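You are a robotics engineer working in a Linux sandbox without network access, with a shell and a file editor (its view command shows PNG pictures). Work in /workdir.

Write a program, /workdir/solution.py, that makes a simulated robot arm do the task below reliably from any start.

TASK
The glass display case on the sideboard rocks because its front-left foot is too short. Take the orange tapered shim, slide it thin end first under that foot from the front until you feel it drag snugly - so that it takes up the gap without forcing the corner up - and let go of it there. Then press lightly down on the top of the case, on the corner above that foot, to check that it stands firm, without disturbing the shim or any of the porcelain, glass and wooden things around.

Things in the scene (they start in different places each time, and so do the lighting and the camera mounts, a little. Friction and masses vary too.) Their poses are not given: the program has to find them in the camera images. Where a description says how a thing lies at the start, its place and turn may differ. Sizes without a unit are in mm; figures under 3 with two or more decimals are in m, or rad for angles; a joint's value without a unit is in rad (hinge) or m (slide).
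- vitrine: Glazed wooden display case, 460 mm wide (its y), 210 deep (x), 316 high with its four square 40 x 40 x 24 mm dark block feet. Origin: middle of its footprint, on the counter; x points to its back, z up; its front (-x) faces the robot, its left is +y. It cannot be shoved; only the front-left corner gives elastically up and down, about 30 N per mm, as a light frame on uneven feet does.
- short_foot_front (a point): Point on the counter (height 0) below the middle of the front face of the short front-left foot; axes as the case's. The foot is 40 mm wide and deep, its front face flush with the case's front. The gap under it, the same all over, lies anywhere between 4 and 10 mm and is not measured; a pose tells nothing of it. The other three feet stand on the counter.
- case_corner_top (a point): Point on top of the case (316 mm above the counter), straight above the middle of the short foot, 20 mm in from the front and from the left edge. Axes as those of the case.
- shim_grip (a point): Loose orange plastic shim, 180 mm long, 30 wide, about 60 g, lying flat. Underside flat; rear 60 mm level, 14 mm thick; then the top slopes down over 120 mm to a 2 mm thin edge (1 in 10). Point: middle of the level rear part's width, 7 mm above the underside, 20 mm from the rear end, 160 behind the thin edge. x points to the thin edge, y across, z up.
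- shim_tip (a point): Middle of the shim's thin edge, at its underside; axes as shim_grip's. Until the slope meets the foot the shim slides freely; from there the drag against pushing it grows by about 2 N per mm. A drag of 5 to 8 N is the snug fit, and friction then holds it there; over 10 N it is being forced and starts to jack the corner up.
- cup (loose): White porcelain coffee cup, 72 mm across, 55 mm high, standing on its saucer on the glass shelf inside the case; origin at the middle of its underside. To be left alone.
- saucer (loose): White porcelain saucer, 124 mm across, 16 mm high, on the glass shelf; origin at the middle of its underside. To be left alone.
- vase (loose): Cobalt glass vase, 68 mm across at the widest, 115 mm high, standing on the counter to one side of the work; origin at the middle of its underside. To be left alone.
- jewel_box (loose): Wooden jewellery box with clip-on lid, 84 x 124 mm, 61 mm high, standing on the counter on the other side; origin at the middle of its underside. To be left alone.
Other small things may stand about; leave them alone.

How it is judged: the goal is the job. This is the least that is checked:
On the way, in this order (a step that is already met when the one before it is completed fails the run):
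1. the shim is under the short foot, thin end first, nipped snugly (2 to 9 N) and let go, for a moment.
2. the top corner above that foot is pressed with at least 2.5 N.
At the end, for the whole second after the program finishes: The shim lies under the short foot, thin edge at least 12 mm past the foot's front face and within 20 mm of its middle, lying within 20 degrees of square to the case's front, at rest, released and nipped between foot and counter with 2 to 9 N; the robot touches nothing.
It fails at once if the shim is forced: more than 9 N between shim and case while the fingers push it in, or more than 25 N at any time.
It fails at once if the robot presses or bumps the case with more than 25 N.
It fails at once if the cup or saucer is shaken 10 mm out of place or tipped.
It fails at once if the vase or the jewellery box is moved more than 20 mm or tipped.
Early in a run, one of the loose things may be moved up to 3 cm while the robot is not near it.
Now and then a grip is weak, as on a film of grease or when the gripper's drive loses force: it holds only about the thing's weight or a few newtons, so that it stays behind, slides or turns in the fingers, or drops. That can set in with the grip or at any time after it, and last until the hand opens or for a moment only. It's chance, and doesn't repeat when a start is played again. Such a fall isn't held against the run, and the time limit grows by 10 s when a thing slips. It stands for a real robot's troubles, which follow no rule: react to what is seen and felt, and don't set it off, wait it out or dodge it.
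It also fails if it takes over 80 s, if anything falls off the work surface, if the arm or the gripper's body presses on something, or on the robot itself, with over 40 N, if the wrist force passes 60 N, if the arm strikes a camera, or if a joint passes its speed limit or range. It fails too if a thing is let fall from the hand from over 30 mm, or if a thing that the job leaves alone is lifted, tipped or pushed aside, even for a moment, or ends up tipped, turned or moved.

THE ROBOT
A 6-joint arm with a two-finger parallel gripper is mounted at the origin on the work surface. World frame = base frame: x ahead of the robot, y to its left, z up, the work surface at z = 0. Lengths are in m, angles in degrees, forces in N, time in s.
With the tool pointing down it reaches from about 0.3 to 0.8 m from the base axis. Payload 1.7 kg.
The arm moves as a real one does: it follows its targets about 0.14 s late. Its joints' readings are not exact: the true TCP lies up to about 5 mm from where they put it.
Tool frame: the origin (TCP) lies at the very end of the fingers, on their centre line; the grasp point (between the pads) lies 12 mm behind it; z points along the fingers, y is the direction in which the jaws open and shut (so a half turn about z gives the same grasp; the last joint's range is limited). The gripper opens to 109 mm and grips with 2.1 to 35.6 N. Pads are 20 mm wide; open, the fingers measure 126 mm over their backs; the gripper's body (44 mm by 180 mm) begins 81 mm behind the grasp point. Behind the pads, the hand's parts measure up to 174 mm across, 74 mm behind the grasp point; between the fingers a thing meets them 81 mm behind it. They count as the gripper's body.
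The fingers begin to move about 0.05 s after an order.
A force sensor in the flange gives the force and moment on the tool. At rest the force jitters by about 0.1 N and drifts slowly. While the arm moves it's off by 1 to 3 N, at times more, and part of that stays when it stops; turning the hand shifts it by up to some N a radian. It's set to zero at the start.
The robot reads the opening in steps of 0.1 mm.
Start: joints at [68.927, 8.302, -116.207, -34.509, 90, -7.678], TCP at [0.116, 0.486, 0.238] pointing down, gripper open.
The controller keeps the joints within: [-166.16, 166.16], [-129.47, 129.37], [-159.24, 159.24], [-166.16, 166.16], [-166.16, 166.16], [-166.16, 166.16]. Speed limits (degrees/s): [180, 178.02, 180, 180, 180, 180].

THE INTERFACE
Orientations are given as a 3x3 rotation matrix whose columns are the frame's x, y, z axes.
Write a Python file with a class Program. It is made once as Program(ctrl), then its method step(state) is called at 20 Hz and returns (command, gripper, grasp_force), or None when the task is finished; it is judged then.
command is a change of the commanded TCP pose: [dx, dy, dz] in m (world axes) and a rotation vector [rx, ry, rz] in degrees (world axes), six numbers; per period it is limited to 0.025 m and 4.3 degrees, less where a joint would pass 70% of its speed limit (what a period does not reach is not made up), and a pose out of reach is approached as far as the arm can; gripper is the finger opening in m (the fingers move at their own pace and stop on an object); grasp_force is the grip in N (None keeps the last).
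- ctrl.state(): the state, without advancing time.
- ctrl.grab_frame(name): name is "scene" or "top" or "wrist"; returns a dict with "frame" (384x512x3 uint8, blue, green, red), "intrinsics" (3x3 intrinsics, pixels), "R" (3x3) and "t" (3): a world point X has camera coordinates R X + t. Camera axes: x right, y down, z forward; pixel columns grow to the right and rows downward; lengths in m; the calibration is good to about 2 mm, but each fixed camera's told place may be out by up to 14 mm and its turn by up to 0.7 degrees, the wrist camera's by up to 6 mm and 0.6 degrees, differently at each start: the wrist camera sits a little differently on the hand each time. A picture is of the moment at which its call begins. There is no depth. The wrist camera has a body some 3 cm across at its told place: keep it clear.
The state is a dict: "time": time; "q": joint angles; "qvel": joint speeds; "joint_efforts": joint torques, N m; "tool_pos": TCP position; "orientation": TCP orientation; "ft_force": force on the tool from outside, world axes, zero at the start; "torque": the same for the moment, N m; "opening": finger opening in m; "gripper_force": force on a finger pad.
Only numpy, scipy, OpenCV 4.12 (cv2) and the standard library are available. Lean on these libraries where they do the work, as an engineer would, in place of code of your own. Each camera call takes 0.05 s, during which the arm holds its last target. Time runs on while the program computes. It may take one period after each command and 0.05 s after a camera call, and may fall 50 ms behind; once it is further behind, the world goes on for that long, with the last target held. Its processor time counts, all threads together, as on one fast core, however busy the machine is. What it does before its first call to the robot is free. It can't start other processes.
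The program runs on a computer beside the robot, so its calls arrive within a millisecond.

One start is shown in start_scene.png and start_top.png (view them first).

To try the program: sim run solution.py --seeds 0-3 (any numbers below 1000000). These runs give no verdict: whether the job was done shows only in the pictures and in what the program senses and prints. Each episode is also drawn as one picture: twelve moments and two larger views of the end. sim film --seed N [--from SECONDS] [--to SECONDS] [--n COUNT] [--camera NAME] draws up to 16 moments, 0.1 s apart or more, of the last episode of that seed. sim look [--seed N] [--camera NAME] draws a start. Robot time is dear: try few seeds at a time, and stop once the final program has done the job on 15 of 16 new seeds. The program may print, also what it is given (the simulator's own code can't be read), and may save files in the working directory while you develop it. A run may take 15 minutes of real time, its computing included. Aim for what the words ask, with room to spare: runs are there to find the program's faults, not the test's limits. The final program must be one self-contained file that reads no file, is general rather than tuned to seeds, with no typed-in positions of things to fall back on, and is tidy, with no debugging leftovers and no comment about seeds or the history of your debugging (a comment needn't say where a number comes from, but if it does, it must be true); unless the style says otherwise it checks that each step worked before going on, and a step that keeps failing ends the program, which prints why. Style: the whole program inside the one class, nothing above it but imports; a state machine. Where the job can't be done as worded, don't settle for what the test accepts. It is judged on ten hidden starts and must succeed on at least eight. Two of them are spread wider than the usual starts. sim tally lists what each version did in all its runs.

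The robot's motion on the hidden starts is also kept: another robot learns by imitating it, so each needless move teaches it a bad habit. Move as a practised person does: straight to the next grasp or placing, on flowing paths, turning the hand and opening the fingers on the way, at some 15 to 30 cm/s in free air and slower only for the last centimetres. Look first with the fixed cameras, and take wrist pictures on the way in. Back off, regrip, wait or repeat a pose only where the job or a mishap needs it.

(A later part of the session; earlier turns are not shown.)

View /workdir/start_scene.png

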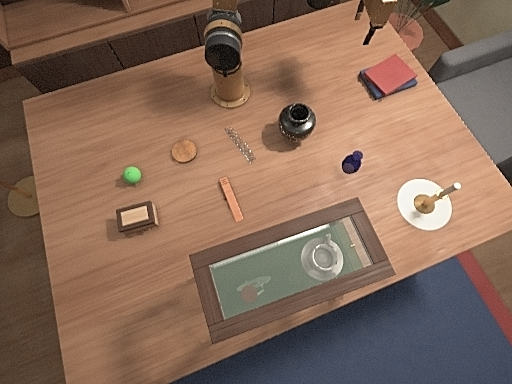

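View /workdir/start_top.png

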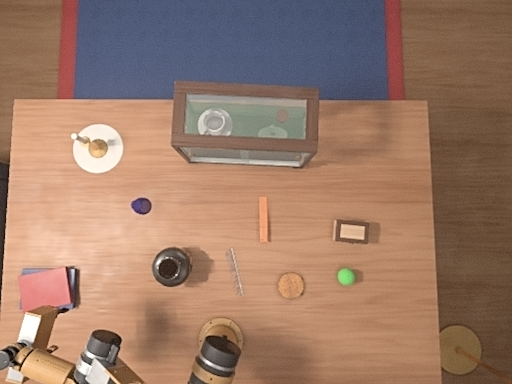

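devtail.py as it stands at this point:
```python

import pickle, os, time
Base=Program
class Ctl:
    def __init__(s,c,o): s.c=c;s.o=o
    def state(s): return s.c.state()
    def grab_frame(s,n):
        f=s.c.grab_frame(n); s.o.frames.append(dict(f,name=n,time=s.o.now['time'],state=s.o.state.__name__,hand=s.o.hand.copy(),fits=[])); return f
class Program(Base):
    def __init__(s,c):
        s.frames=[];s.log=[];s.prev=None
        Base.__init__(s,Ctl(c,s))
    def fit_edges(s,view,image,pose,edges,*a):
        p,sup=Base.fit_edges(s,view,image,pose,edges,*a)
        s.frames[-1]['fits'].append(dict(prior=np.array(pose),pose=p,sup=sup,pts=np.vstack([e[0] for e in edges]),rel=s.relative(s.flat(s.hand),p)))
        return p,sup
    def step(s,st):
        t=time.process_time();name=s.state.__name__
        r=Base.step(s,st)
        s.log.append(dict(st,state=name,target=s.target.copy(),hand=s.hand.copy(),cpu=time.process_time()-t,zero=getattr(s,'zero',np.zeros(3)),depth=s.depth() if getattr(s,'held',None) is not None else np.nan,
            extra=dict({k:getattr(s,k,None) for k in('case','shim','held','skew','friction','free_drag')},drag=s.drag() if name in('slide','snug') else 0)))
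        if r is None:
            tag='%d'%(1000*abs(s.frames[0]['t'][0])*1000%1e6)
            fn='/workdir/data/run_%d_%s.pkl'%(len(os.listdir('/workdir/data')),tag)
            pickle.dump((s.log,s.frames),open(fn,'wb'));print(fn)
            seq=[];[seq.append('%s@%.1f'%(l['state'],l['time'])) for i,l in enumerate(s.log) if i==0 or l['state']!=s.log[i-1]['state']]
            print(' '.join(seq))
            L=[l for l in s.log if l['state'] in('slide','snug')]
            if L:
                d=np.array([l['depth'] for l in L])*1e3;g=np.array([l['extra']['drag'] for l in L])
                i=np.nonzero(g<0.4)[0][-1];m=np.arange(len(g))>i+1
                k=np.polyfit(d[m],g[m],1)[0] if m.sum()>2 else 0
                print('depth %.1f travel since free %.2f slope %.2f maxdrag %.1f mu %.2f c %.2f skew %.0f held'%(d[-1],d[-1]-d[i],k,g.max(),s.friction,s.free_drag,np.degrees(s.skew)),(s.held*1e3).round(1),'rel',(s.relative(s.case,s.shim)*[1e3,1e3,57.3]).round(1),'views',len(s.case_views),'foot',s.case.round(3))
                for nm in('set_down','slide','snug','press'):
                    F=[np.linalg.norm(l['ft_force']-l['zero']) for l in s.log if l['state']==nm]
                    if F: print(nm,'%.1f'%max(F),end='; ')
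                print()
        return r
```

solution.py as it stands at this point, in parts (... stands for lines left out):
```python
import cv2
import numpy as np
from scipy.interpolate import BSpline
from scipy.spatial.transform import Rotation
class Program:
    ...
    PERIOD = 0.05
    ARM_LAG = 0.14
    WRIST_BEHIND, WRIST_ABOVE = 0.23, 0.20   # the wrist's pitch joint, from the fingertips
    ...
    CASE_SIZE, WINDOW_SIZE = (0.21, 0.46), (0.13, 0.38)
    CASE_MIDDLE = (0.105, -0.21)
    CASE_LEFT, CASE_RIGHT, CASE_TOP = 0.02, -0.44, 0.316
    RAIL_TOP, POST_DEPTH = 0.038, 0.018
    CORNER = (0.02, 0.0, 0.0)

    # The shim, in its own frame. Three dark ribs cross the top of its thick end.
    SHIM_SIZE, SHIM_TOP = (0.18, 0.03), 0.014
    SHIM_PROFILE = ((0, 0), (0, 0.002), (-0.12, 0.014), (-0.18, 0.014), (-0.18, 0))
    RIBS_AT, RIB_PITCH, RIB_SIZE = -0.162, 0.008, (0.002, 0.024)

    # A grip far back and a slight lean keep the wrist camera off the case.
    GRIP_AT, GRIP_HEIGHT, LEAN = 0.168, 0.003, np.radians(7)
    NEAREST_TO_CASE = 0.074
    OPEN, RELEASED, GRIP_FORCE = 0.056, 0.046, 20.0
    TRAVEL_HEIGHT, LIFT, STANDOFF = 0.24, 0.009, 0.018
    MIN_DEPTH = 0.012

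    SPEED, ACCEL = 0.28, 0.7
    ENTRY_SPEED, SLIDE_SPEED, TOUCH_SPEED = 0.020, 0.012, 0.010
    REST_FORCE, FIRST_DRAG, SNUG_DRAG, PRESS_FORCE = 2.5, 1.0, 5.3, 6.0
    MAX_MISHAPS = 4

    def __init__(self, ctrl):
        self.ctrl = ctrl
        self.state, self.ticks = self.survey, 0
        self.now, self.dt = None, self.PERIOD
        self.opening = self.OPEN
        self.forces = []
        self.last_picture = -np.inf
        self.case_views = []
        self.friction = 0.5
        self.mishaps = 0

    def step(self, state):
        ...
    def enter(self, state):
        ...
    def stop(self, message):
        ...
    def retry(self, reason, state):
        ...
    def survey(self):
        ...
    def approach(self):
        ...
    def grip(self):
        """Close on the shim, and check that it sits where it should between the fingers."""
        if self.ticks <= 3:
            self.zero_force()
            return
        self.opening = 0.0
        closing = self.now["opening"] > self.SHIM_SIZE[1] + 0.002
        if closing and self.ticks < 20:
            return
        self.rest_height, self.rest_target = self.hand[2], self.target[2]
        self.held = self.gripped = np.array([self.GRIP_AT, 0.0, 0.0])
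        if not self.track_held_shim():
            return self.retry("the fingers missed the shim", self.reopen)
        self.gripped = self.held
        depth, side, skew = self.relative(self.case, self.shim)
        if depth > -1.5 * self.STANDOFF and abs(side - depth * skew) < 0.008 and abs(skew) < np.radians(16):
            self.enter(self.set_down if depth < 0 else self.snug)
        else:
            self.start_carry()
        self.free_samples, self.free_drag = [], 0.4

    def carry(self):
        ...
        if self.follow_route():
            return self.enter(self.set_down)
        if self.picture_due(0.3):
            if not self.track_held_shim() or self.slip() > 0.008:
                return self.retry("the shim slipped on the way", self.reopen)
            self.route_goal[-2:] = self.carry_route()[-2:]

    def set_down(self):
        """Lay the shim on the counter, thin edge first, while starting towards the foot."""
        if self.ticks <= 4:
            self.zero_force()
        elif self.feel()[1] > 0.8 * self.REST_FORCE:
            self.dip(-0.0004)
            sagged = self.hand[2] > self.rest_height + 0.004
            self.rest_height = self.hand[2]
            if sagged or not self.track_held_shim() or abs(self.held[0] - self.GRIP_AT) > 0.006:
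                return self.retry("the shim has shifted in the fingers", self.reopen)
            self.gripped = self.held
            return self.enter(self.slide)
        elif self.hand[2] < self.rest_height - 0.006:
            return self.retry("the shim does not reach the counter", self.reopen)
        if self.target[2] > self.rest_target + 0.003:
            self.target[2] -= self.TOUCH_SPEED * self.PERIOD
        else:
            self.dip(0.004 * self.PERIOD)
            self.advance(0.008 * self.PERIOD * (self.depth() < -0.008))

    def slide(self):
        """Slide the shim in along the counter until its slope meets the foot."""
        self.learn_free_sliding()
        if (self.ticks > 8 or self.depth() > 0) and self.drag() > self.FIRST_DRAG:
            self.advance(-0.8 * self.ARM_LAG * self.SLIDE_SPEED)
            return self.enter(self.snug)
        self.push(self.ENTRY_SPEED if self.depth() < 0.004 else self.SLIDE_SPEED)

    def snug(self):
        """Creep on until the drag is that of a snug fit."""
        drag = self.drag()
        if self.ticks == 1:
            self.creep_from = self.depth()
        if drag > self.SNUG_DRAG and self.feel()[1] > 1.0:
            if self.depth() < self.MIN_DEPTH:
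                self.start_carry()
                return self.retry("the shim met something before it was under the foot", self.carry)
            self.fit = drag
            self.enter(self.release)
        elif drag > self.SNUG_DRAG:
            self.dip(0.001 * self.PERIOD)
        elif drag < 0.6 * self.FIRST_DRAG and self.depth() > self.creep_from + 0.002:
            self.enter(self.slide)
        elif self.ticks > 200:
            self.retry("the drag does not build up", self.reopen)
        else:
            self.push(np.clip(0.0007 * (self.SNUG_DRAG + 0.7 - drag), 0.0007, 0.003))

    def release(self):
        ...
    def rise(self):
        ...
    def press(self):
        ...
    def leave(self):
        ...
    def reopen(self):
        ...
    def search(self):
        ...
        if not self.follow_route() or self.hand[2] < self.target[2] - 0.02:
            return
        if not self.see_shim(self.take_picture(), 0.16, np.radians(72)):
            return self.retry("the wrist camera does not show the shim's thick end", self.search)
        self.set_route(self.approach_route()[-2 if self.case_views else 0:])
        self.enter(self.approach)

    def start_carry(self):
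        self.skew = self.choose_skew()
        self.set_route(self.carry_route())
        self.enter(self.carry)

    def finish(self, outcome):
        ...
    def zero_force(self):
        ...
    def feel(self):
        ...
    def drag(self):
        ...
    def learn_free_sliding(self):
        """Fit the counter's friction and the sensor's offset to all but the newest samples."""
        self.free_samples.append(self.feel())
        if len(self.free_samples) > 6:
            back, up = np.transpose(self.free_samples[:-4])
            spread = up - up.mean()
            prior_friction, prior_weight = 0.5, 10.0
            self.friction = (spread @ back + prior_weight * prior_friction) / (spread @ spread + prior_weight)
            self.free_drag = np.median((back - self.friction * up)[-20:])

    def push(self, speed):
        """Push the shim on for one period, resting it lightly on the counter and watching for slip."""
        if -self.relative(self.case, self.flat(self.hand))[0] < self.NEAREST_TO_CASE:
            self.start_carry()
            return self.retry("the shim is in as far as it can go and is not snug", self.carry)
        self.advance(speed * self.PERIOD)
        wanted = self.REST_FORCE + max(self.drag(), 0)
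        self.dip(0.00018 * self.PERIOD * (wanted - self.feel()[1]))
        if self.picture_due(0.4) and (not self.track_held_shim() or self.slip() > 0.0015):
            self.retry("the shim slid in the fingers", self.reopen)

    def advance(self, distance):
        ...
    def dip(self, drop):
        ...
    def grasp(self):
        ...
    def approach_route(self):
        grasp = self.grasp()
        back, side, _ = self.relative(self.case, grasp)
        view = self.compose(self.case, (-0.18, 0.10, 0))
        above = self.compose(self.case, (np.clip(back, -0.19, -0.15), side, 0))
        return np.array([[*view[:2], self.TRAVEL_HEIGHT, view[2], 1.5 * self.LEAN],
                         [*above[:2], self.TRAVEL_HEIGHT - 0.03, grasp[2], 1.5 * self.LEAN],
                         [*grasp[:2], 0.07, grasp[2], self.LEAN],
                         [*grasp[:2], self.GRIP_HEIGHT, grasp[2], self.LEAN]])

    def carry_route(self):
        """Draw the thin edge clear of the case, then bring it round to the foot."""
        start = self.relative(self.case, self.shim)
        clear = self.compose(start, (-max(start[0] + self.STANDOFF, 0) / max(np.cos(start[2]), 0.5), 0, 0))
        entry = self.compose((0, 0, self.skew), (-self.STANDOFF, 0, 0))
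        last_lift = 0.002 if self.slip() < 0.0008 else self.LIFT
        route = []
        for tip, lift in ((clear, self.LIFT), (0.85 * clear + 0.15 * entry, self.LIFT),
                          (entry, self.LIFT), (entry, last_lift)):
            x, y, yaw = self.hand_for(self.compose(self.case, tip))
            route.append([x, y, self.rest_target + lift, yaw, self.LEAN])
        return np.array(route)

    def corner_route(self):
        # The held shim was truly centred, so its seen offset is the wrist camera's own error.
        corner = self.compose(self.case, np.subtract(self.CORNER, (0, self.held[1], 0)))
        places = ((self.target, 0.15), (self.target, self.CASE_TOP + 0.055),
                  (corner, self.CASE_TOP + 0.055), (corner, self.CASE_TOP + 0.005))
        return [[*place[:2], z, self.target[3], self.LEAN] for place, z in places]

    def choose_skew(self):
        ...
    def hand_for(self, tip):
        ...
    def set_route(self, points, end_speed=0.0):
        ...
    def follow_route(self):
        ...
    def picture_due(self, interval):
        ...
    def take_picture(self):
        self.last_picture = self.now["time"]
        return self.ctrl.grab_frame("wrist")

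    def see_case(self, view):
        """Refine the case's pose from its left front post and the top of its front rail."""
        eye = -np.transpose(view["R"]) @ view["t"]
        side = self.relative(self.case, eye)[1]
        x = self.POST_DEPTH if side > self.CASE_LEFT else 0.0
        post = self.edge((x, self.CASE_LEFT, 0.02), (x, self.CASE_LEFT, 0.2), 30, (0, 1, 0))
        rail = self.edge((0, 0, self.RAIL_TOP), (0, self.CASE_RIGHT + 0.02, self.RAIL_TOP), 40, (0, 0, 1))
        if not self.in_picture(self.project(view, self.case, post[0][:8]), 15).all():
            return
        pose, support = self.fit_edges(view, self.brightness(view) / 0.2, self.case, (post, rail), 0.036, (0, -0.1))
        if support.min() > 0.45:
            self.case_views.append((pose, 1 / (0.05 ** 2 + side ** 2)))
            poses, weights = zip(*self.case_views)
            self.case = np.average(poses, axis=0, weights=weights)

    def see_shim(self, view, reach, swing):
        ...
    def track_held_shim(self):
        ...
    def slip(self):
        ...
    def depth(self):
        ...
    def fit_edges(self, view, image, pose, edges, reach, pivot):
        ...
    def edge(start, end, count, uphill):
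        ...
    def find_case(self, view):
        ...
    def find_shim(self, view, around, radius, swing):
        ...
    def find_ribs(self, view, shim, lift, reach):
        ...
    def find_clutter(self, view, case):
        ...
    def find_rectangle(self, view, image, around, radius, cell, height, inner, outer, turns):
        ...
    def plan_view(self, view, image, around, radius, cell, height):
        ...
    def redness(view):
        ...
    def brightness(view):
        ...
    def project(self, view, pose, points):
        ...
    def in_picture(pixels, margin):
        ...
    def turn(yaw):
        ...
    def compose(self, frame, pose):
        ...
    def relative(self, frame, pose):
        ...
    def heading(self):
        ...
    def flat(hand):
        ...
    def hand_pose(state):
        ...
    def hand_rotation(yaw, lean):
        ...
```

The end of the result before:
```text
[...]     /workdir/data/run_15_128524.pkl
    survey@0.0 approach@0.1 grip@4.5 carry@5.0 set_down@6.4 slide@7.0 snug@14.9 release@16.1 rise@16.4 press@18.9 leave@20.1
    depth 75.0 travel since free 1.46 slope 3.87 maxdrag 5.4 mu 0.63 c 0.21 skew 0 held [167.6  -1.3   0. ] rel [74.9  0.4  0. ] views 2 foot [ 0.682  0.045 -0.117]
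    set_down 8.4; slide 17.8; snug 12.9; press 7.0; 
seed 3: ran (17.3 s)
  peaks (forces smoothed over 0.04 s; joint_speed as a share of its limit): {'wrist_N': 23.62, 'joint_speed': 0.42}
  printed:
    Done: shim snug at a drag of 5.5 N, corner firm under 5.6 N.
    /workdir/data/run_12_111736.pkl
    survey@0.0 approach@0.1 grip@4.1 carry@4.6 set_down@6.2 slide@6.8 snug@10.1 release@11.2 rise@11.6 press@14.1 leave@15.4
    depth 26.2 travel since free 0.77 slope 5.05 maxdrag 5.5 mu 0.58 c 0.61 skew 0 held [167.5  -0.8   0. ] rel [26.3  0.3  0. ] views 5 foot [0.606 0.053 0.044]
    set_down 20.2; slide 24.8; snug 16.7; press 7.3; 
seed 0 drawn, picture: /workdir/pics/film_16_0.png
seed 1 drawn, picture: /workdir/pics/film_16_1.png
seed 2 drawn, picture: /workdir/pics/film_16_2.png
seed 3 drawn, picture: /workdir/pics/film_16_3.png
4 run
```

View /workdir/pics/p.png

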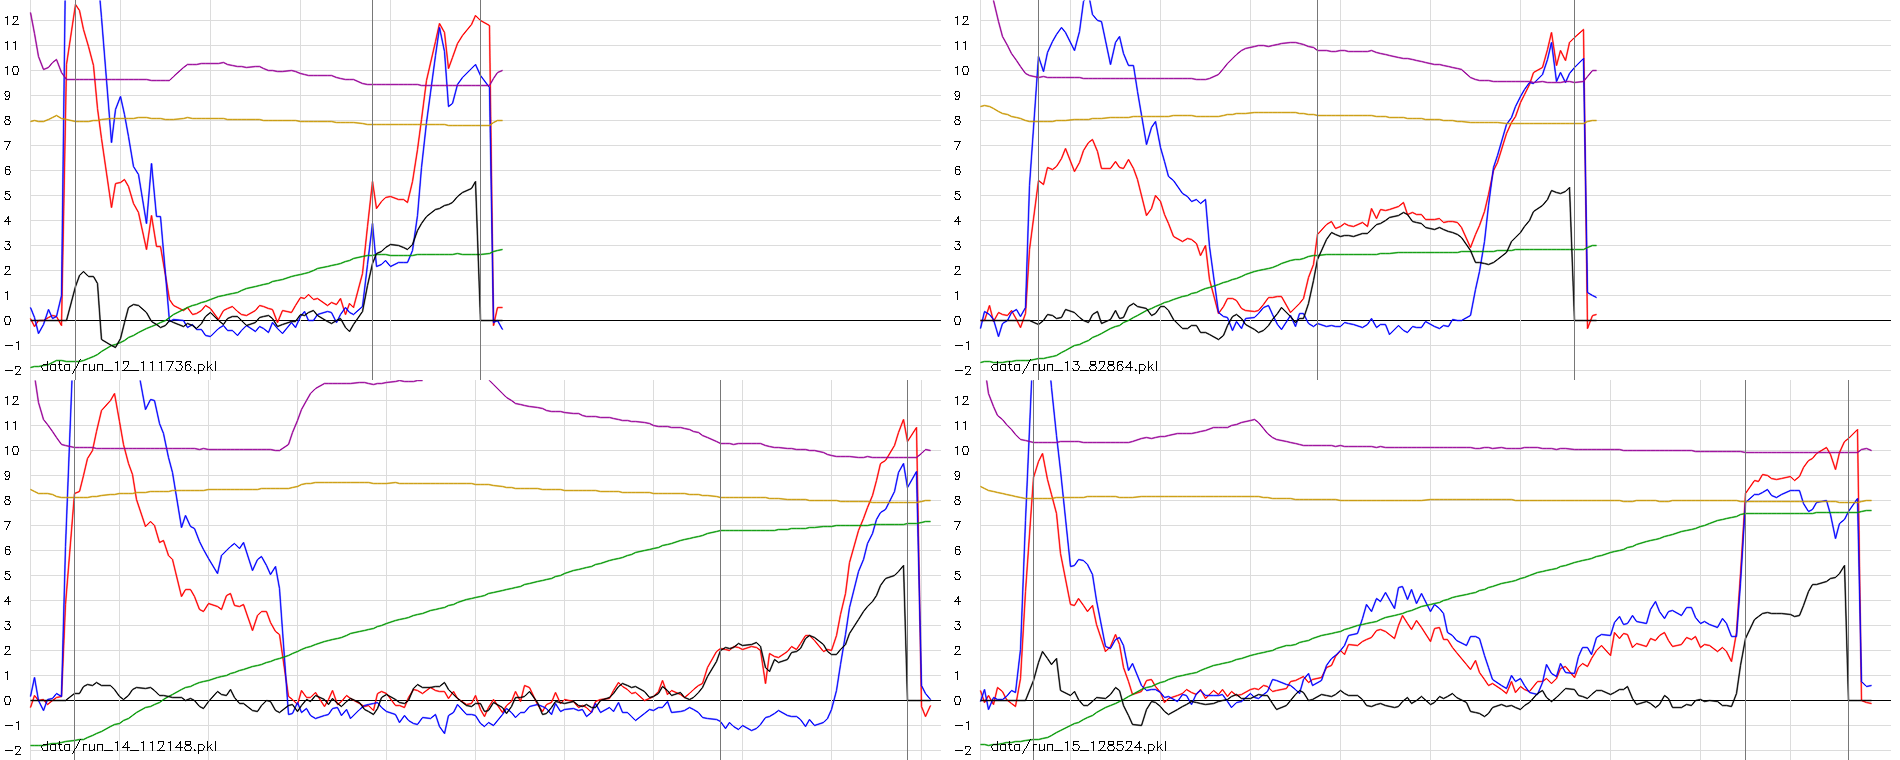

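```bash
cd /workdir; cat > jq.py <<'E'
import pickle,sys,numpy as np
from solution import Program
def ik(h):
    R=Program.hand_rotation(h[3],h[4]);w=h[:3]-0.2244*R[:,2]
    r=np.sqrt(w[0]**2+w[1]**2-0.0668**2);q1=np.arctan2(w[1],w[0])-np.arctan2(0.0668,r)
    zr=R[0,2]*np.cos(q1)+R[1,2]*np.sin(q1);a3=np.pi/2-np.arctan2(zr,-R[2,2])
    x=r-0.2038*np.sin(a3);z=w[2]-0.2038*np.cos(a3)-0.2706
    c=np.arccos((x*x+z*z-.3608**2-.2908**2)/(2*.3608*.2908))
    a1=np.arctan2(x,z)-np.arctan2(.2908*np.sin(c),.3608+.2908*np.cos(c))
    return np.degrees([a1,-c,a3-a1-c])
np.set_printoptions(precision=3,suppress=True,linewidth=200)
log,fr=pickle.load(open(sys.argv[1],'rb'))
for l in log[::2]:
    if float(sys.argv[2])<l['time']<float(sys.argv[3]):
        print('%.2f %s z%.2f Fz%.1f'%(l['time'],l['state'][:5],l['hand'][2]*1e3,(l['ft_force']-l['zero'])[2]),l['q'][1:4],ik(l['target'])-l['q'][1:4],l['joint_efforts'][1:4].round(1))
E
python3 jq.py data/run_14_112148.pkl 6.2 16.8
```

```text
6.25 carry z14.19 Fz-0.0 [  50.561 -137.074 -104.759] [ 0.597  0.302 -0.158] [-16.   -1.4  -5.7]
6.40 carry z13.18 Fz-1.3 [  50.698 -137.076 -104.792] [0.655 0.775 0.144] [-16.4   4.2  -5. ]
6.50 carry z12.69 Fz-1.1 [  50.791 -136.992 -104.792] [0.788 1.059 0.282] [-15.    6.9  -3.5]
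6.60 carry z12.52 Fz-0.7 [  50.969 -136.604 -104.793] [0.882 0.949 0.287] [-14.9   5.9  -1.9]
6.75 carry z10.78 Fz-0.2 [  51.385 -136.047 -104.747] [0.814 0.602 0.104] [-15.9   5.7  -1.1]
6.85 set_d z8.84 Fz0.2 [  51.696 -135.786 -104.689] [0.631 0.464 0.091] [-14.7   5.8  -1.5]
6.95 set_d z6.53 Fz-0.0 [  52.064 -135.56  -104.688] [0.24  0.392 0.366] [-19.5   5.7  -1.8]
7.05 set_d z5.66 Fz0.0 [  52.227 -135.385 -104.662] [0.054 0.369 0.615] [-18.9   5.8  -0.9]
7.15 set_d z5.12 Fz0.3 [  52.231 -135.21  -104.391] [0.028 0.348 0.62 ] [-19.2   5.8  -1. ]
7.25 set_d z4.80 Fz6.1 [  52.225 -135.059 -104.172] [0.022 0.274 0.44 ] [-20.7   6.3  -0.1]
7.40 slide z4.76 Fz15.1 [  52.219 -134.921 -104.032] [-0.025  0.522  0.692] [-21.6   7.1   0.8]
7.50 slide z4.73 Fz17.3 [  52.218 -134.779 -103.904] [-0.073  0.765  0.941] [-23.5   7.8   1. ]
7.60 slide z4.71 Fz18.9 [  52.217 -134.458 -103.624] [-0.118  0.831  1.026] [-25.7   7.6   1.2]
7.75 slide z4.69 Fz20.6 [  52.215 -133.925 -103.158] [-0.159  0.686  0.915] [-28.1   7.1   1.3]
7.85 slide z4.69 Fz19.9 [  52.2   -133.661 -102.897] [-0.183  0.809  0.998] [-27.9   8.    1.4]
7.95 slide z4.71 Fz16.3 [  52.172 -133.297 -102.523] [-0.19   0.834  0.978] [-28.9   7.5   0.9]
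8.05 slide z4.70 Fz13.6 [  52.159 -132.903 -102.145] [-0.208  0.828  0.967] [-30.    7.3   0.6]
8.20 slide z4.71 Fz12.0 [  52.144 -132.405 -101.669] [-0.222  0.719  0.867] [-31.    7.4   0.4]
8.30 slide z4.71 Fz11.0 [  52.127 -132.097 -101.355] [-0.23   0.802  0.928] [-31.1   7.5   0.3]
8.40 slide z4.70 Fz9.7 [  52.112 -131.715 -100.973] [-0.237  0.811  0.924] [-31.8   7.3   0.1]
8.55 slide z4.69 Fz6.9 [  52.097 -131.154 -100.422] [-0.237  0.563  0.673] [-32.5   6.6  -0.2]
8.65 slide z4.68 Fz6.9 [  52.091 -130.897 -100.166] [-0.241  0.54   0.641] [-32.7   7.2  -0.1]
8.75 slide z4.67 Fz6.4 [  52.084 -130.642  -99.91 ] [-0.243  0.52   0.61 ] [-33.    7.2  -0.3]
8.85 slide z4.68 Fz5.7 [  52.08  -130.399  -99.673] [-0.247  0.513  0.601] [-33.3   7.2  -0.3]
9.00 slide z4.66 Fz5.8 [  52.078 -130.102  -99.382] [-0.252  0.451  0.541] [-33.7   7.3  -0.4]
9.10 slide z4.65 Fz6.1 [  52.077 -129.918  -99.204] [-0.257  0.503  0.59 ] [-34.    7.4  -0.3]
9.20 slide z4.66 Fz6.1 [  52.076 -129.691  -98.986] [-0.261  0.512  0.596] [-34.3   7.4  -0.3]
9.35 slide z4.65 Fz5.2 [  52.077 -129.356  -98.663] [-0.266  0.412  0.498] [-34.6   7.1  -0.5]
9.45 slide z4.65 Fz5.8 [  52.076 -129.193  -98.503] [-0.268  0.486  0.563] [-34.8   7.6  -0.4]
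9.55 slide z4.64 Fz5.0 [  52.077 -128.98   -98.294] [-0.27   0.51   0.579] [-34.9   7.5  -0.4]
9.65 slide z4.63 Fz4.5 [  52.077 -128.745  -98.062] [-0.271  0.511  0.574] [-35.8   7.6  -0.5]
9.80 slide z5.33 Fz-0.5 [  51.972 -128.427  -97.689] [-0.165  0.43   0.445] [-36.5   7.4  -1.1]
9.90 slide z6.26 Fz-0.5 [  51.869 -128.238  -97.502] [-0.061  0.478  0.506] [-35.8   7.6  -1.1]
10.00 slide z6.91 Fz-0.6 [  51.799 -128.004  -97.272] [0.012 0.481 0.525] [-35.8   7.5  -1.1]
10.15 slide z7.29 Fz-0.6 [  51.757 -127.666  -96.931] [0.057 0.381 0.432] [-36.1   7.3  -1.1]
10.25 slide z7.31 Fz-0.4 [  51.748 -127.506  -96.756] [0.07  0.459 0.504] [-36.2   7.8  -1.1]
10.35 slide z7.29 Fz-0.6 [  51.747 -127.291  -96.528] [0.076 0.481 0.522] [-36.3   7.7  -1.1]
10.45 slide z7.31 Fz-0.7 [  51.746 -127.054  -96.289] [0.083 0.482 0.529] [-36.3   7.7  -1.1]
10.60 slide z7.34 Fz-0.2 [  51.747 -126.757  -95.992] [0.089 0.424 0.476] [-36.1   7.9  -1.1]
10.70 slide z7.27 Fz-0.1 [  51.748 -126.572  -95.785] [0.097 0.477 0.512] [-35.7   8.   -1.1]
10.80 slide z7.32 Fz-0.3 [  51.747 -126.34   -95.553] [0.106 0.484 0.522] [-35.2   7.9  -1.1]
10.95 slide z7.39 Fz-0.6 [  51.748 -125.999  -95.219] [0.115 0.383 0.431] [-34.3   7.6  -1.2]
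11.05 slide z7.37 Fz-0.6 [  51.747 -125.838  -95.043] [0.126 0.461 0.499] [-33.4   8.2  -1.1]
11.15 slide z7.39 Fz-1.0 [  51.748 -125.622  -94.822] [0.138 0.485 0.521] [-32.3   8.1  -1.1]
11.25 slide z7.46 Fz-0.7 [  51.748 -125.382  -94.584] [0.15  0.485 0.528] [-31.    8.1  -1.1]
11.40 slide z7.56 Fz-0.6 [  51.747 -125.085  -94.289] [0.164 0.427 0.477] [-28.9   8.2  -1.1]
11.50 slide z7.52 Fz-1.3 [  51.747 -124.899  -94.082] [0.178 0.482 0.514] [-27.1   8.4  -1.1]
11.60 slide z7.62 Fz-0.5 [  51.748 -124.663  -93.852] [0.193 0.487 0.525] [-25.1   8.3  -1.1]
11.75 slide z7.71 Fz-0.6 [  51.748 -124.325  -93.51 ] [0.208 0.389 0.421] [-21.7   8.1  -1.2]
11.85 slide z7.72 Fz-0.6 [  51.748 -124.164  -93.337] [0.225 0.47  0.487] [-19.2   8.7  -1.2]
11.95 slide z7.71 Fz-1.0 [  51.759 -123.944  -93.121] [0.233 0.492 0.51 ] [-18.1   8.6  -1.2]
12.05 slide z7.27 Fz-1.0 [  51.825 -123.699  -92.895] [0.185 0.488 0.522] [-19.2   8.5  -1.1]
12.20 slide z6.74 Fz-0.4 [  51.9   -123.397  -92.606] [0.129 0.428 0.47 ] [-19.3   8.6  -1.1]
12.30 slide z6.51 Fz-0.7 [  51.927 -123.21   -92.405] [0.122 0.483 0.505] [-19.2   8.7  -1.1]
12.40 slide z6.42 Fz-0.5 [  51.951 -122.974  -92.178] [0.119 0.49  0.514] [-19.2   8.6  -1.1]
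12.55 slide z6.33 Fz-0.2 [  51.986 -122.63   -91.852] [0.107 0.388 0.422] [-19.4   8.3  -1.2]
12.65 slide z6.24 Fz-0.3 [  52.001 -122.466  -91.682] [0.114 0.468 0.486] [-19.3   8.9  -1.1]
12.75 slide z6.17 Fz-0.1 [  52.022 -122.246  -91.468] [0.117 0.492 0.505] [-19.3   8.8  -1.1]
12.85 slide z6.13 Fz-0.4 [  52.046 -122.003  -91.24 ] [0.117 0.493 0.509] [-19.4   8.8  -1.1]
13.00 slide z6.08 Fz-0.4 [  52.077 -121.701  -90.959] [0.111 0.435 0.459] [-19.4   8.9  -1.1]
13.10 slide z5.99 Fz-0.7 [  52.094 -121.512  -90.764] [0.119 0.489 0.496] [-19.4   9.   -1.1]
13.20 slide z5.98 Fz-0.1 [  52.118 -121.273  -90.543] [0.122 0.495 0.507] [-19.5   8.9  -1.1]
13.35 slide z5.93 Fz-0.3 [  52.157 -120.924  -90.223] [0.111 0.392 0.417] [-19.8   8.6  -1.1]
13.45 slide z5.85 Fz-0.1 [  52.175 -120.761  -90.058] [0.121 0.473 0.483] [-19.6   9.2  -1.1]
13.55 slide z5.80 Fz-0.5 [  52.199 -120.538  -89.846] [0.125 0.496 0.504] [-19.7   9.1  -1.1]
13.65 slide z5.76 Fz-0.8 [  52.228 -120.293  -89.619] [0.127 0.497 0.51 ] [-19.7   9.1  -1.1]
13.80 slide z5.70 Fz-0.4 [  52.265 -119.988  -89.339] [0.12  0.438 0.459] [-19.8   9.2  -1.1]
13.90 slide z5.60 Fz-0.3 [  52.288 -119.797  -89.144] [0.128 0.493 0.493] [-19.8   9.3  -1.1]
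14.00 slide z5.58 Fz-0.1 [  52.317 -119.556  -88.925] [0.131 0.499 0.504] [-19.9   9.2  -1.1]
14.15 slide z5.52 Fz-0.5 [  52.363 -119.205  -88.608] [0.118 0.395 0.415] [-20.1   9.   -1.1]
14.25 slide z5.45 Fz-0.3 [  52.384 -119.04   -88.445] [0.13  0.477 0.48 ] [-19.9   9.6  -1.1]
14.35 slide z5.32 Fz-0.5 [  52.414 -118.822  -88.228] [0.134 0.507 0.489] [-20.1   9.7  -1.2]
14.45 slide z5.13 Fz-0.7 [  52.452 -118.588  -87.994] [0.131 0.522 0.486] [-20.4  10.   -1.3]
14.60 snug z4.90 Fz-0.9 [  52.502 -118.297  -87.707] [ 0.046 -0.019 -0.002] [-21.1  10.1  -1.6]
14.70 snug z4.88 Fz-0.9 [  52.508 -118.269  -87.684] [0.048 0.01  0.048] [-22.    8.4  -2.2]
14.80 snug z4.89 Fz-1.2 [  52.508 -118.269  -87.684] [0.056 0.065 0.121] [-22.2   8.3  -2.3]
14.95 snug z4.88 Fz-1.2 [  52.509 -118.268  -87.685] [0.063 0.119 0.195] [-22.5   9.1  -1.8]
15.05 snug z4.89 Fz-1.0 [  52.508 -118.269  -87.684] [0.072 0.174 0.268] [-22.5  10.1  -1.2]
15.15 snug z4.77 Fz-0.6 [  52.507 -118.232  -87.608] [0.081 0.199 0.265] [-22.3  10.1  -1.3]
15.25 snug z4.74 Fz-0.4 [  52.506 -118.162  -87.514] [0.091 0.191 0.244] [-22.   10.2  -1.4]
15.40 snug z4.68 Fz-0.7 [  52.508 -118.08   -87.405] [0.098 0.17  0.209] [-21.5  10.4  -1.4]
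15.50 snug z4.65 Fz-0.8 [  52.508 -118.03   -87.337] [0.107 0.178 0.214] [-20.8  10.6  -1.5]
15.60 snug z4.63 Fz-0.8 [  52.507 -117.972  -87.26 ] [0.114 0.17  0.207] [-20.1  10.7  -1.6]
15.75 snug z4.54 Fz-0.9 [  52.522 -117.887  -87.17 ] [0.108 0.139 0.187] [-20.7  10.6  -1.5]
15.85 snug z4.41 Fz-0.4 [  52.55  -117.831  -87.139] [0.088 0.142 0.23 ] [-20.9  10.4  -1.3]
15.95 snug z4.38 Fz1.4 [  52.554 -117.78   -87.082] [0.093 0.151 0.242] [-20.2  10.5  -1.2]
16.05 snug z4.37 Fz3.7 [  52.552 -117.737  -87.021] [0.103 0.159 0.235] [-19.7  10.8  -1.1]
16.20 snug z4.36 Fz5.6 [  52.551 -117.685  -86.951] [0.11  0.146 0.202] [-19.3  11.2  -1. ]
16.30 snug z4.35 Fz6.6 [  52.55  -117.659  -86.916] [0.115 0.151 0.194] [-19.   11.4  -0.9]
16.40 snug z4.35 Fz7.5 [  52.549 -117.634  -86.883] [0.12  0.149 0.18 ] [-18.8  11.6  -0.9]
16.55 snug z4.33 Fz8.4 [  52.549 -117.607  -86.847] [0.121 0.138 0.156] [-18.6  11.8  -0.9]
16.65 snug z4.34 Fz9.5 [  52.548 -117.604  -86.84 ] [0.124 0.142 0.153] [-18.6  12.1  -0.9]
```

```bash
cd /workdir; python3 - <<'E'
s=open('solution.py').read()
def rep(a,b):
    global s
    assert s.count(a)==1,a
    s=s.replace(a,b)
rep("""0.168, 0.003, np.radians(7)
    NEAREST_TO_CASE = 0.074
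""","""0.168, 0.003, np.radians(8.5)
    CAMERA_CLEARANCE = 0.02
""")
rep("0.24, 0.009, 0.018","0.24, 0.007, 0.018")
rep("0.020, 0.012, 0.010","0.016, 0.012, 0.010")
rep("self.friction = 0.5\n","self.friction = self.USUAL_FRICTION\n")
rep("    MAX_MISHAPS = 4","    USUAL_FRICTION, UPRIGHT_STIFFNESS = 0.55, 15000.0\n    MAX_MISHAPS = 4")
rep("""            prior_friction, prior_weight = 0.5, 10.0
            self.friction = (spread @ back + prior_weight * prior_friction) / (spread @ spread + prior_weight)
""","""            prior = 25.0
            self.friction = (spread @ back + prior * self.USUAL_FRICTION) / (spread @ spread + prior)
""")
rep("""        if depth > -1.5 * self.STANDOFF and abs(side - depth * skew) < 0.008 and abs(skew) < np.radians(16):
            self.enter(self.set_down if depth < 0 else self.snug)
        else:
            self.start_carry()
        self.free_samples, self.free_drag = [], 0.4
""","""        if depth > 0.005 and abs(side - depth * skew) < 0.008 and abs(skew) < np.radians(16):
            self.free_samples, self.free_drag = [], 0.3
            self.enter(self.snug)
        else:
            self.start_carry()
""")
a=s.index("    def set_down(");b=s.index("    def snug(")
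s=s[:a]+'''    def set_down(self):
        """Glide into the gap, thin edge on the counter first, until the shim lies flat."""
        if self.ticks <= 5:
            self.zero_force()
            self.free_samples, self.free_drag = [], 0.3
        else:
            self.learn_free_sliding()
            if self.feel()[1] > 0.8 * self.REST_FORCE:
                return self.check_landing()
            if self.drag() > 2 * self.FIRST_DRAG and self.depth() > -0.006:
                return self.start_over("the thin edge has missed the gap")
            if self.hand[2] < self.rest_height - 0.005:
                return self.retry("the shim does not reach the counter", self.reopen)
        self.dip(0.002 * self.PERIOD)
        if self.depth() < 0.007:
            self.advance(self.ENTRY_SPEED * self.PERIOD)

    def slide(self):
        """Slide the shim in along the counter until its slope meets the foot."""
        self.learn_free_sliding()
        if self.depth() > 0.005 and self.drag() > self.FIRST_DRAG:
            self.advance(-0.8 * self.ARM_LAG * self.SLIDE_SPEED)
            self.enter(self.snug)
        elif self.depth() > -0.006 and self.drag() > 3 * self.FIRST_DRAG:
            self.start_over("the thin edge has missed the gap")
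        else:
            self.push(self.SLIDE_SPEED)

'''+s[b:]
rep("""                self.start_carry()
                return self.retry("the shim met something before it was under the foot", self.carry)
""","""                return self.start_over("the shim is tight before it is well under the foot")
""")
rep("""    def start_carry(self):""",'''    def check_landing(self):
        """Slide on if the shim has landed still well placed in the fingers."""
        sagged = self.hand[2] > self.rest_height + 0.004
        self.rest_height = self.hand[2]
        if sagged or not self.track_held_shim() or abs(self.held[0] - self.GRIP_AT) > 0.005:
            return self.retry("the shim has shifted in the fingers", self.reopen)
        self.gripped = self.held
        self.enter(self.slide)

    def start_over(self, reason):
        """Draw the shim back out and offer it to the gap again."""
        self.start_carry()
        self.retry(reason, self.carry)

    def start_carry(self):''')
a=s.index("        if -self.relative(self.case, self.flat(self.hand))[0]");b=s.index("        if self.picture_due(0.4)")
s=s[:a]+'''        camera = self.hand[:3] + self.hand_rotation(*self.hand[3:]) @ self.camera_mount
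        if self.relative(self.case, camera)[0] > -self.CAMERA_CLEARANCE:
            return self.start_over("the shim is in as far as it can go and is not snug")
        self.advance(speed * self.PERIOD)
        load = self.feel()[1]
        if load > 0.6 * self.REST_FORCE:
            self.rest_height = self.hand[2]
        too_high = max(self.hand[2] - self.rest_height, 0) + (self.REST_FORCE - load) / self.UPRIGHT_STIFFNESS
        self.dip(2.7 * self.PERIOD * too_high)
'''+s[b:]
rep("""        return self.ctrl.grab_frame("wrist")
""","""        view = self.ctrl.grab_frame("wrist")
        view["eye"] = -np.transpose(view["R"]) @ view["t"]
        self.camera_mount = (view["eye"] - self.hand[:3]) @ np.array(self.now["orientation"])
        return view
""")
rep("""        eye = -np.transpose(view["R"]) @ view["t"]
        side = self.relative(self.case, eye)[1]
""","""        side = self.relative(self.case, view["eye"])[1]
""")
rep('''        """Draw the thin edge clear of the case, then bring it round to the foot."""
''','''        """Draw the thin edge clear of the case, then bring it round to the foot.

        The shim travels nose up and ends nose down. That leaves the shoulder joint turning
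        the way it must for the slide, so it does not stick and jump as the shim enters the gap.
        """
''')
a=s.index("        last_lift =");b=s.index("        return np.array(route)")
s=s[:a]+'''        up, down = self.LEAN + np.radians(2.2), self.LEAN - np.radians(0.8)
        last_lift = min(0.003 + 2 * self.slip(), self.LIFT)
        route = []
        for tip, lift, lean in ((clear, self.LIFT, self.LEAN), (0.85 * clear + 0.15 * entry, self.LIFT, up),
                                (entry, self.LIFT, up), (entry, last_lift, down)):
            x, y, yaw = self.hand_for(self.compose(self.case, tip))
            route.append([x, y, self.rest_target + lift, yaw, lean])
'''+s[b:]
rep("""view[2], 1.5 * self.LEAN]""","view[2], 1.3 * self.LEAN]")
rep("""grasp[2], 1.5 * self.LEAN]""","grasp[2], 1.3 * self.LEAN]")
rep("z, self.target[3], self.LEAN] for place","z, *self.target[3:]] for place")
open('solution.py','w').write(s)
s=open('devtail.py').read()
s=s.replace("if name in('slide','snug') else 0","if name in('slide','snug') or name=='set_down' and s.ticks>1 else 0")
open('devtail.py','w').write(s)
E
cat solution.py devtail.py > dev.py; sim run dev.py --seeds 0-3; python3 plot.py 4
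```

View /workdir/pics/p.png

```text
seed 0: ran (21.8 s)
  peaks (forces smoothed over 0.04 s; joint_speed as a share of its limit): {'wrist_N': 13.91, 'joint_speed': 0.32}
  printed:
    Done: shim snug at a drag of 5.3 N, corner firm under 5.0 N.
    /workdir/data/run_18_112148.pkl
    survey@0.0 approach@0.1 grip@4.7 carry@5.2 set_down@6.8 slide@8.4 snug@14.8 release@15.8 rise@16.1 press@18.6 leave@19.9
    depth 69.1 travel since free 1.45 slope 5.01 maxdrag 5.3 mu 0.58 c 0.37 skew 0 held [168.2  -2.2   0. ] rel [69.2  0.2 -0. ] views 3 foot [ 0.666  0.039 -0.034]
    set_down 4.0; slide 8.7; snug 13.7; press 6.4; 
seed 1: ran (18.1 s)
  peaks (forces smoothed over 0.04 s; joint_speed as a share of its limit): {'wrist_N': 11.47, 'joint_speed': 0.36}
  printed:
    Done: shim snug at a drag of 5.4 N, corner firm under 4.7 N.
    /workdir/data/run_17_82864.pkl
    survey@0.0 approach@0.1 grip@4.2 carry@4.8 set_down@6.6 slide@8.3 snug@10.5 release@12.0 rise@12.3 press@14.8 leave@16.2
    depth 28.6 travel since free 2.55 slope 2.15 maxdrag 5.4 mu 0.54 c 0.09 skew 0 held [168.3   3.3   0. ] rel [28.7  0.8  0. ] views 4 foot [ 0.645  0.141 -0.107]
    set_down 3.2; slide 6.9; snug 11.3; press 6.2; 
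seed 2: ran (21.75 s)
  peaks (forces smoothed over 0.04 s; joint_speed as a share of its limit): {'wrist_N': 15.93, 'joint_speed': 0.35}
  printed:
    Done: shim snug at a drag of 5.7 N, corner firm under 5.3 N.
    /workdir/data/run_19_128524.pkl
    survey@0.0 approach@0.1 grip@4.5 carry@5.0 set_down@6.3 slide@8.1 snug@14.8 release@15.8 rise@16.1 press@18.6 leave@19.9
    depth 75.2 travel since free 1.52 slope 3.64 maxdrag 5.7 mu 0.64 c -0.01 skew 0 held [167.9  -1.3   0. ] rel [75.3  0.4  0. ] views 3 foot [ 0.682  0.045 -0.119]
    set_down 3.5; slide 11.3; snug 17.5; press 6.7; 
seed 3: ran (17.1 s)
  peaks (forces smoothed over 0.04 s; joint_speed as a share of its limit): {'wrist_N': 12.75, 'joint_speed': 0.43}
  printed:
    Done: shim snug at a drag of 5.4 N, corner firm under 5.5 N.
    /workdir/data/run_16_111736.pkl
    survey@0.0 approach@0.1 grip@4.1 carry@4.6 set_down@6.2 slide@7.9 snug@10.1 release@11.1 rise@11.4 press@13.9 leave@15.2
    depth 26.5 travel since free 1.15 slope 4.39 maxdrag 5.4 mu 0.61 c 0.44 skew 0 held [168.   -0.6   0. ] rel [26.7  0.5  0. ] views 6 foot [0.606 0.053 0.042]
    set_down 4.6; slide 10.1; snug 13.1; press 7.3; 
seed 0 drawn, picture: /workdir/pics/film_20_0.png
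seed 1 drawn, picture: /workdir/pics/film_20_1.png
seed 2 drawn, picture: /workdir/pics/film_20_2.png
seed 3 drawn, picture: /workdir/pics/film_20_3.png
4 run
```

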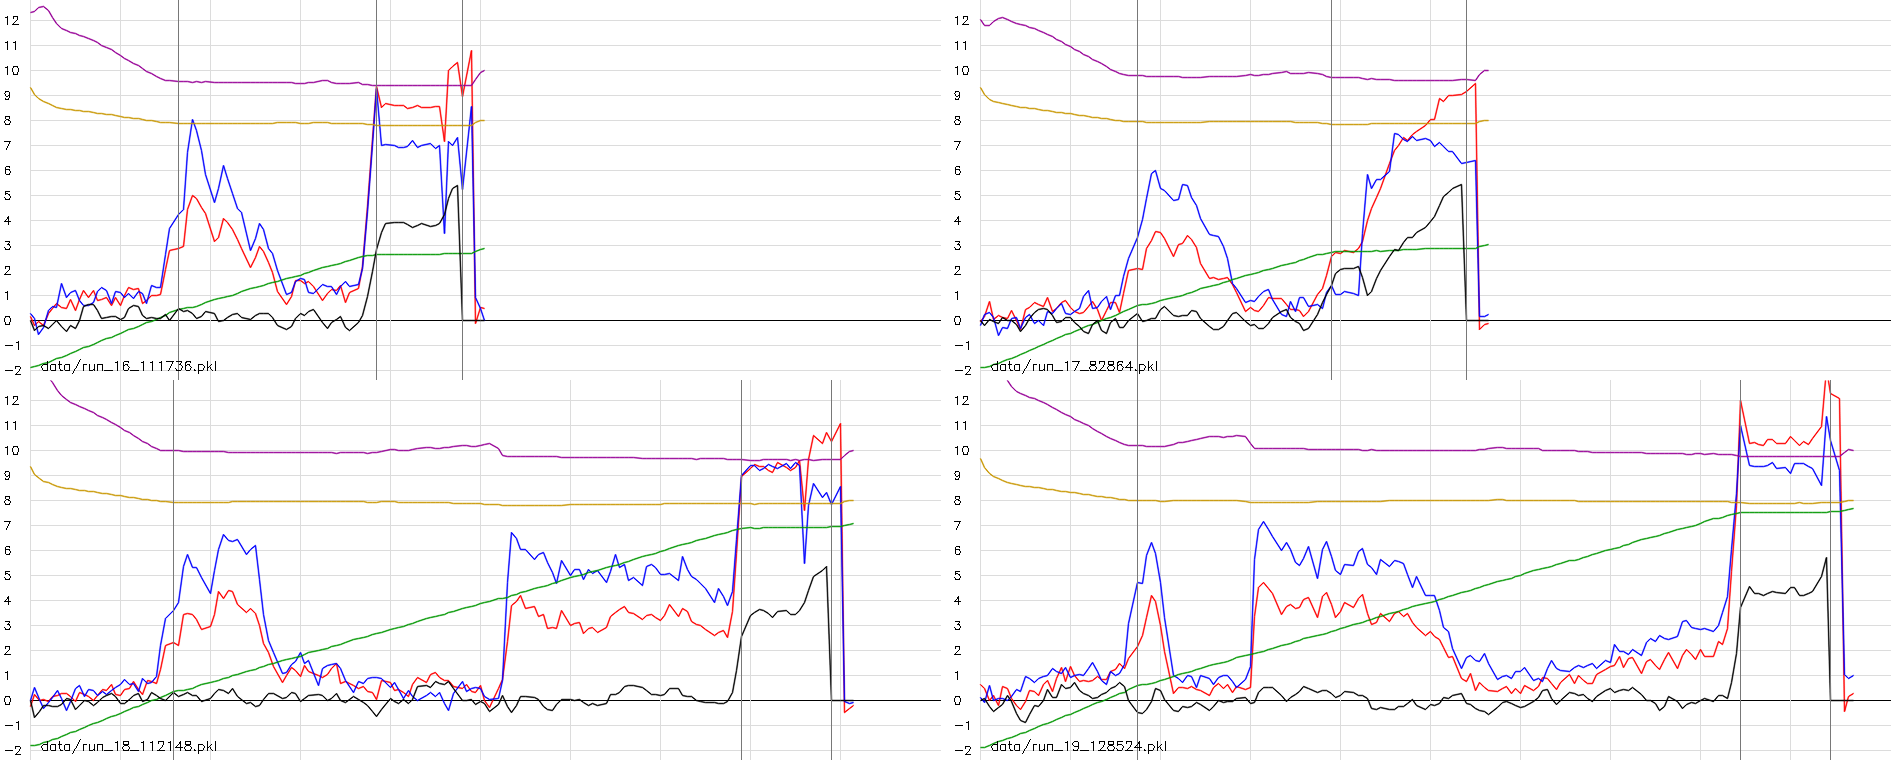

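View /workdir/pics/film_20_1.png

```bash
cd /workdir; for s in 4 19 22 28; do sim run dev.py --seeds $s; done; python3 plot.py 4
```

View /workdir/pics/p.png

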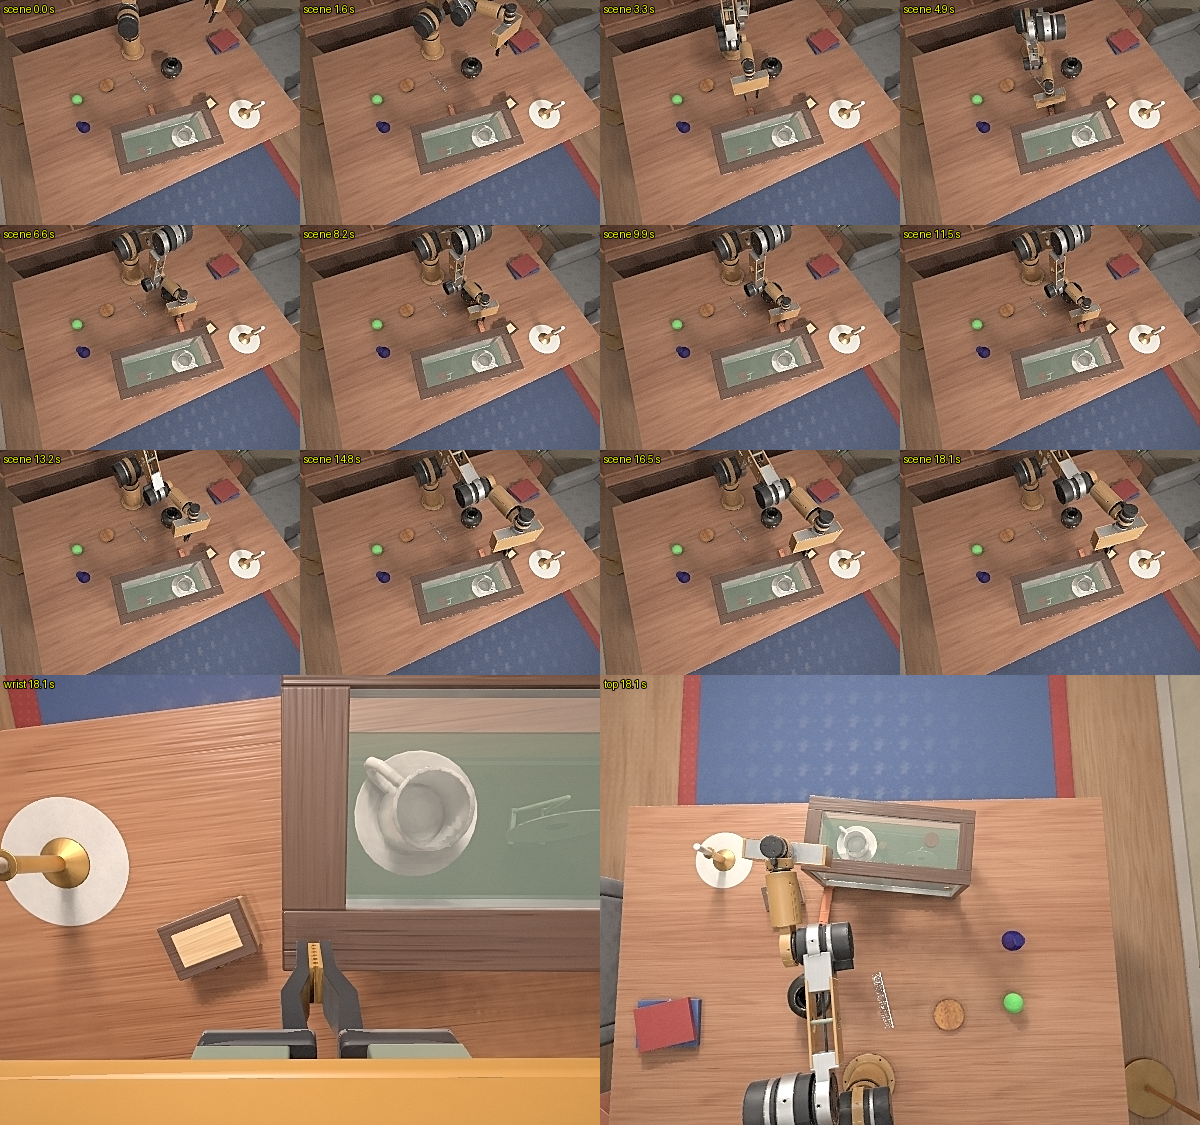

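```text
seed 4: ran (17.25 s)
  peaks (forces smoothed over 0.04 s; joint_speed as a share of its limit): {'wrist_N': 12.61, 'joint_speed': 0.48}
  printed:
    Done: shim snug at a drag of 5.3 N, corner firm under 5.8 N.
    /workdir/data/run_20_98752.pkl
    survey@0.0 approach@0.1 grip@4.2 carry@4.7 set_down@6.0 slide@7.5 snug@10.1 release@11.2 rise@11.6 press@14.1 leave@15.3
    depth 28.6 travel since free 1.65 slope 2.96 maxdrag 5.3 mu 0.60 c 0.28 skew 0 held [168.4  -0.2   0. ] rel [28.4 -2.  -0.6] views 6 foot [0.578 0.005 0.162]
    set_down 3.7; slide 8.4; snug 14.1; press 7.7; 
seed 4 drawn, picture: /workdir/pics/film_21_4.png
1 run
seed 19: stopped at 13.80 s: the program stopped with an error, or used up its computing time (13.8 s)
  peaks (forces smoothed over 0.04 s; joint_speed as a share of its limit): {'wrist_N': 28.8, 'joint_speed': 0.51}
  printed:
    Traceback (most recent call last):
      File "/workdir/dev.py", line 677, in step
        i=np.nonzero(g<0.4)[0][-1];m=np.arange(len(g))>i+1
          ~~~~~~~~~~~~~~~~~~~~^^^^
    IndexError: index -1 is out of bounds for axis 0 with size 0
    Trying again: the shim slipped on the way.
    Done: shim snug at a drag of 6.0 N, corner firm under 6.3 N.
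    /workdir/data/run_21_114288.pkl
    survey@0.0 approach@0.1 grip@4.1 carry@4.6 reopen@5.2 search@5.5 approach@6.7 grip@8.0 snug@8.4 release@9.1 rise@9.4 press@11.9 leave@13.2
seed 19 drawn, picture: /workdir/pics/film_22_19.png
1 run
seed 22: ran (19.95 s)
  peaks (forces smoothed over 0.04 s; joint_speed as a share of its limit): {'wrist_N': 10.56, 'joint_speed': 0.45}
  printed:
    Done: shim snug at a drag of 5.4 N, corner firm under 5.8 N.
    /workdir/data/run_22_91399.pkl
    survey@0.0 approach@0.1 grip@4.5 carry@5.0 set_down@6.5 slide@7.9 snug@12.4 release@13.9 rise@14.3 press@16.8 leave@18.1
    depth 47.6 travel since free 3.35 slope 2.70 maxdrag 5.4 mu 0.56 c 0.47 skew 6 held [168.2  -1.    0. ] rel [47.4  5.2  6. ] views 4 foot [0.57  0.051 0.153]
    set_down 3.7; slide 9.1; snug 10.9; press 7.4; 
seed 22 drawn, picture: /workdir/pics/film_23_22.png
1 run
seed 28: ran (23.85 s)
  peaks (forces smoothed over 0.04 s; joint_speed as a share of its limit): {'wrist_N': 12.84, 'joint_speed': 0.56}
  printed:
    Trying again: the shim slipped on the way.
    Done: shim snug at a drag of 5.5 N, corner firm under 5.3 N.
    /workdir/data/run_23_92577.pkl
    survey@0.0 approach@0.1 grip@4.3 carry@4.8 reopen@5.4 search@5.8 approach@7.0 grip@8.3 carry@8.8 set_down@10.3 slide@12.3 snug@16.2 release@17.6 rise@18.0 press@20.4 leave@22.0
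    depth 49.9 travel since free 3.13 slope 2.36 maxdrag 5.5 mu 0.68 c -0.04 skew 0 held [166.7   2.3   0. ] rel [49.7 -1.1 -0.2] views 4 foot [0.659 0.151 0.146]
    set_down 5.1; slide 9.2; snug 12.6; press 7.0; 
seed 28 drawn, picture: /workdir/pics/film_24_28.png
1 run
```

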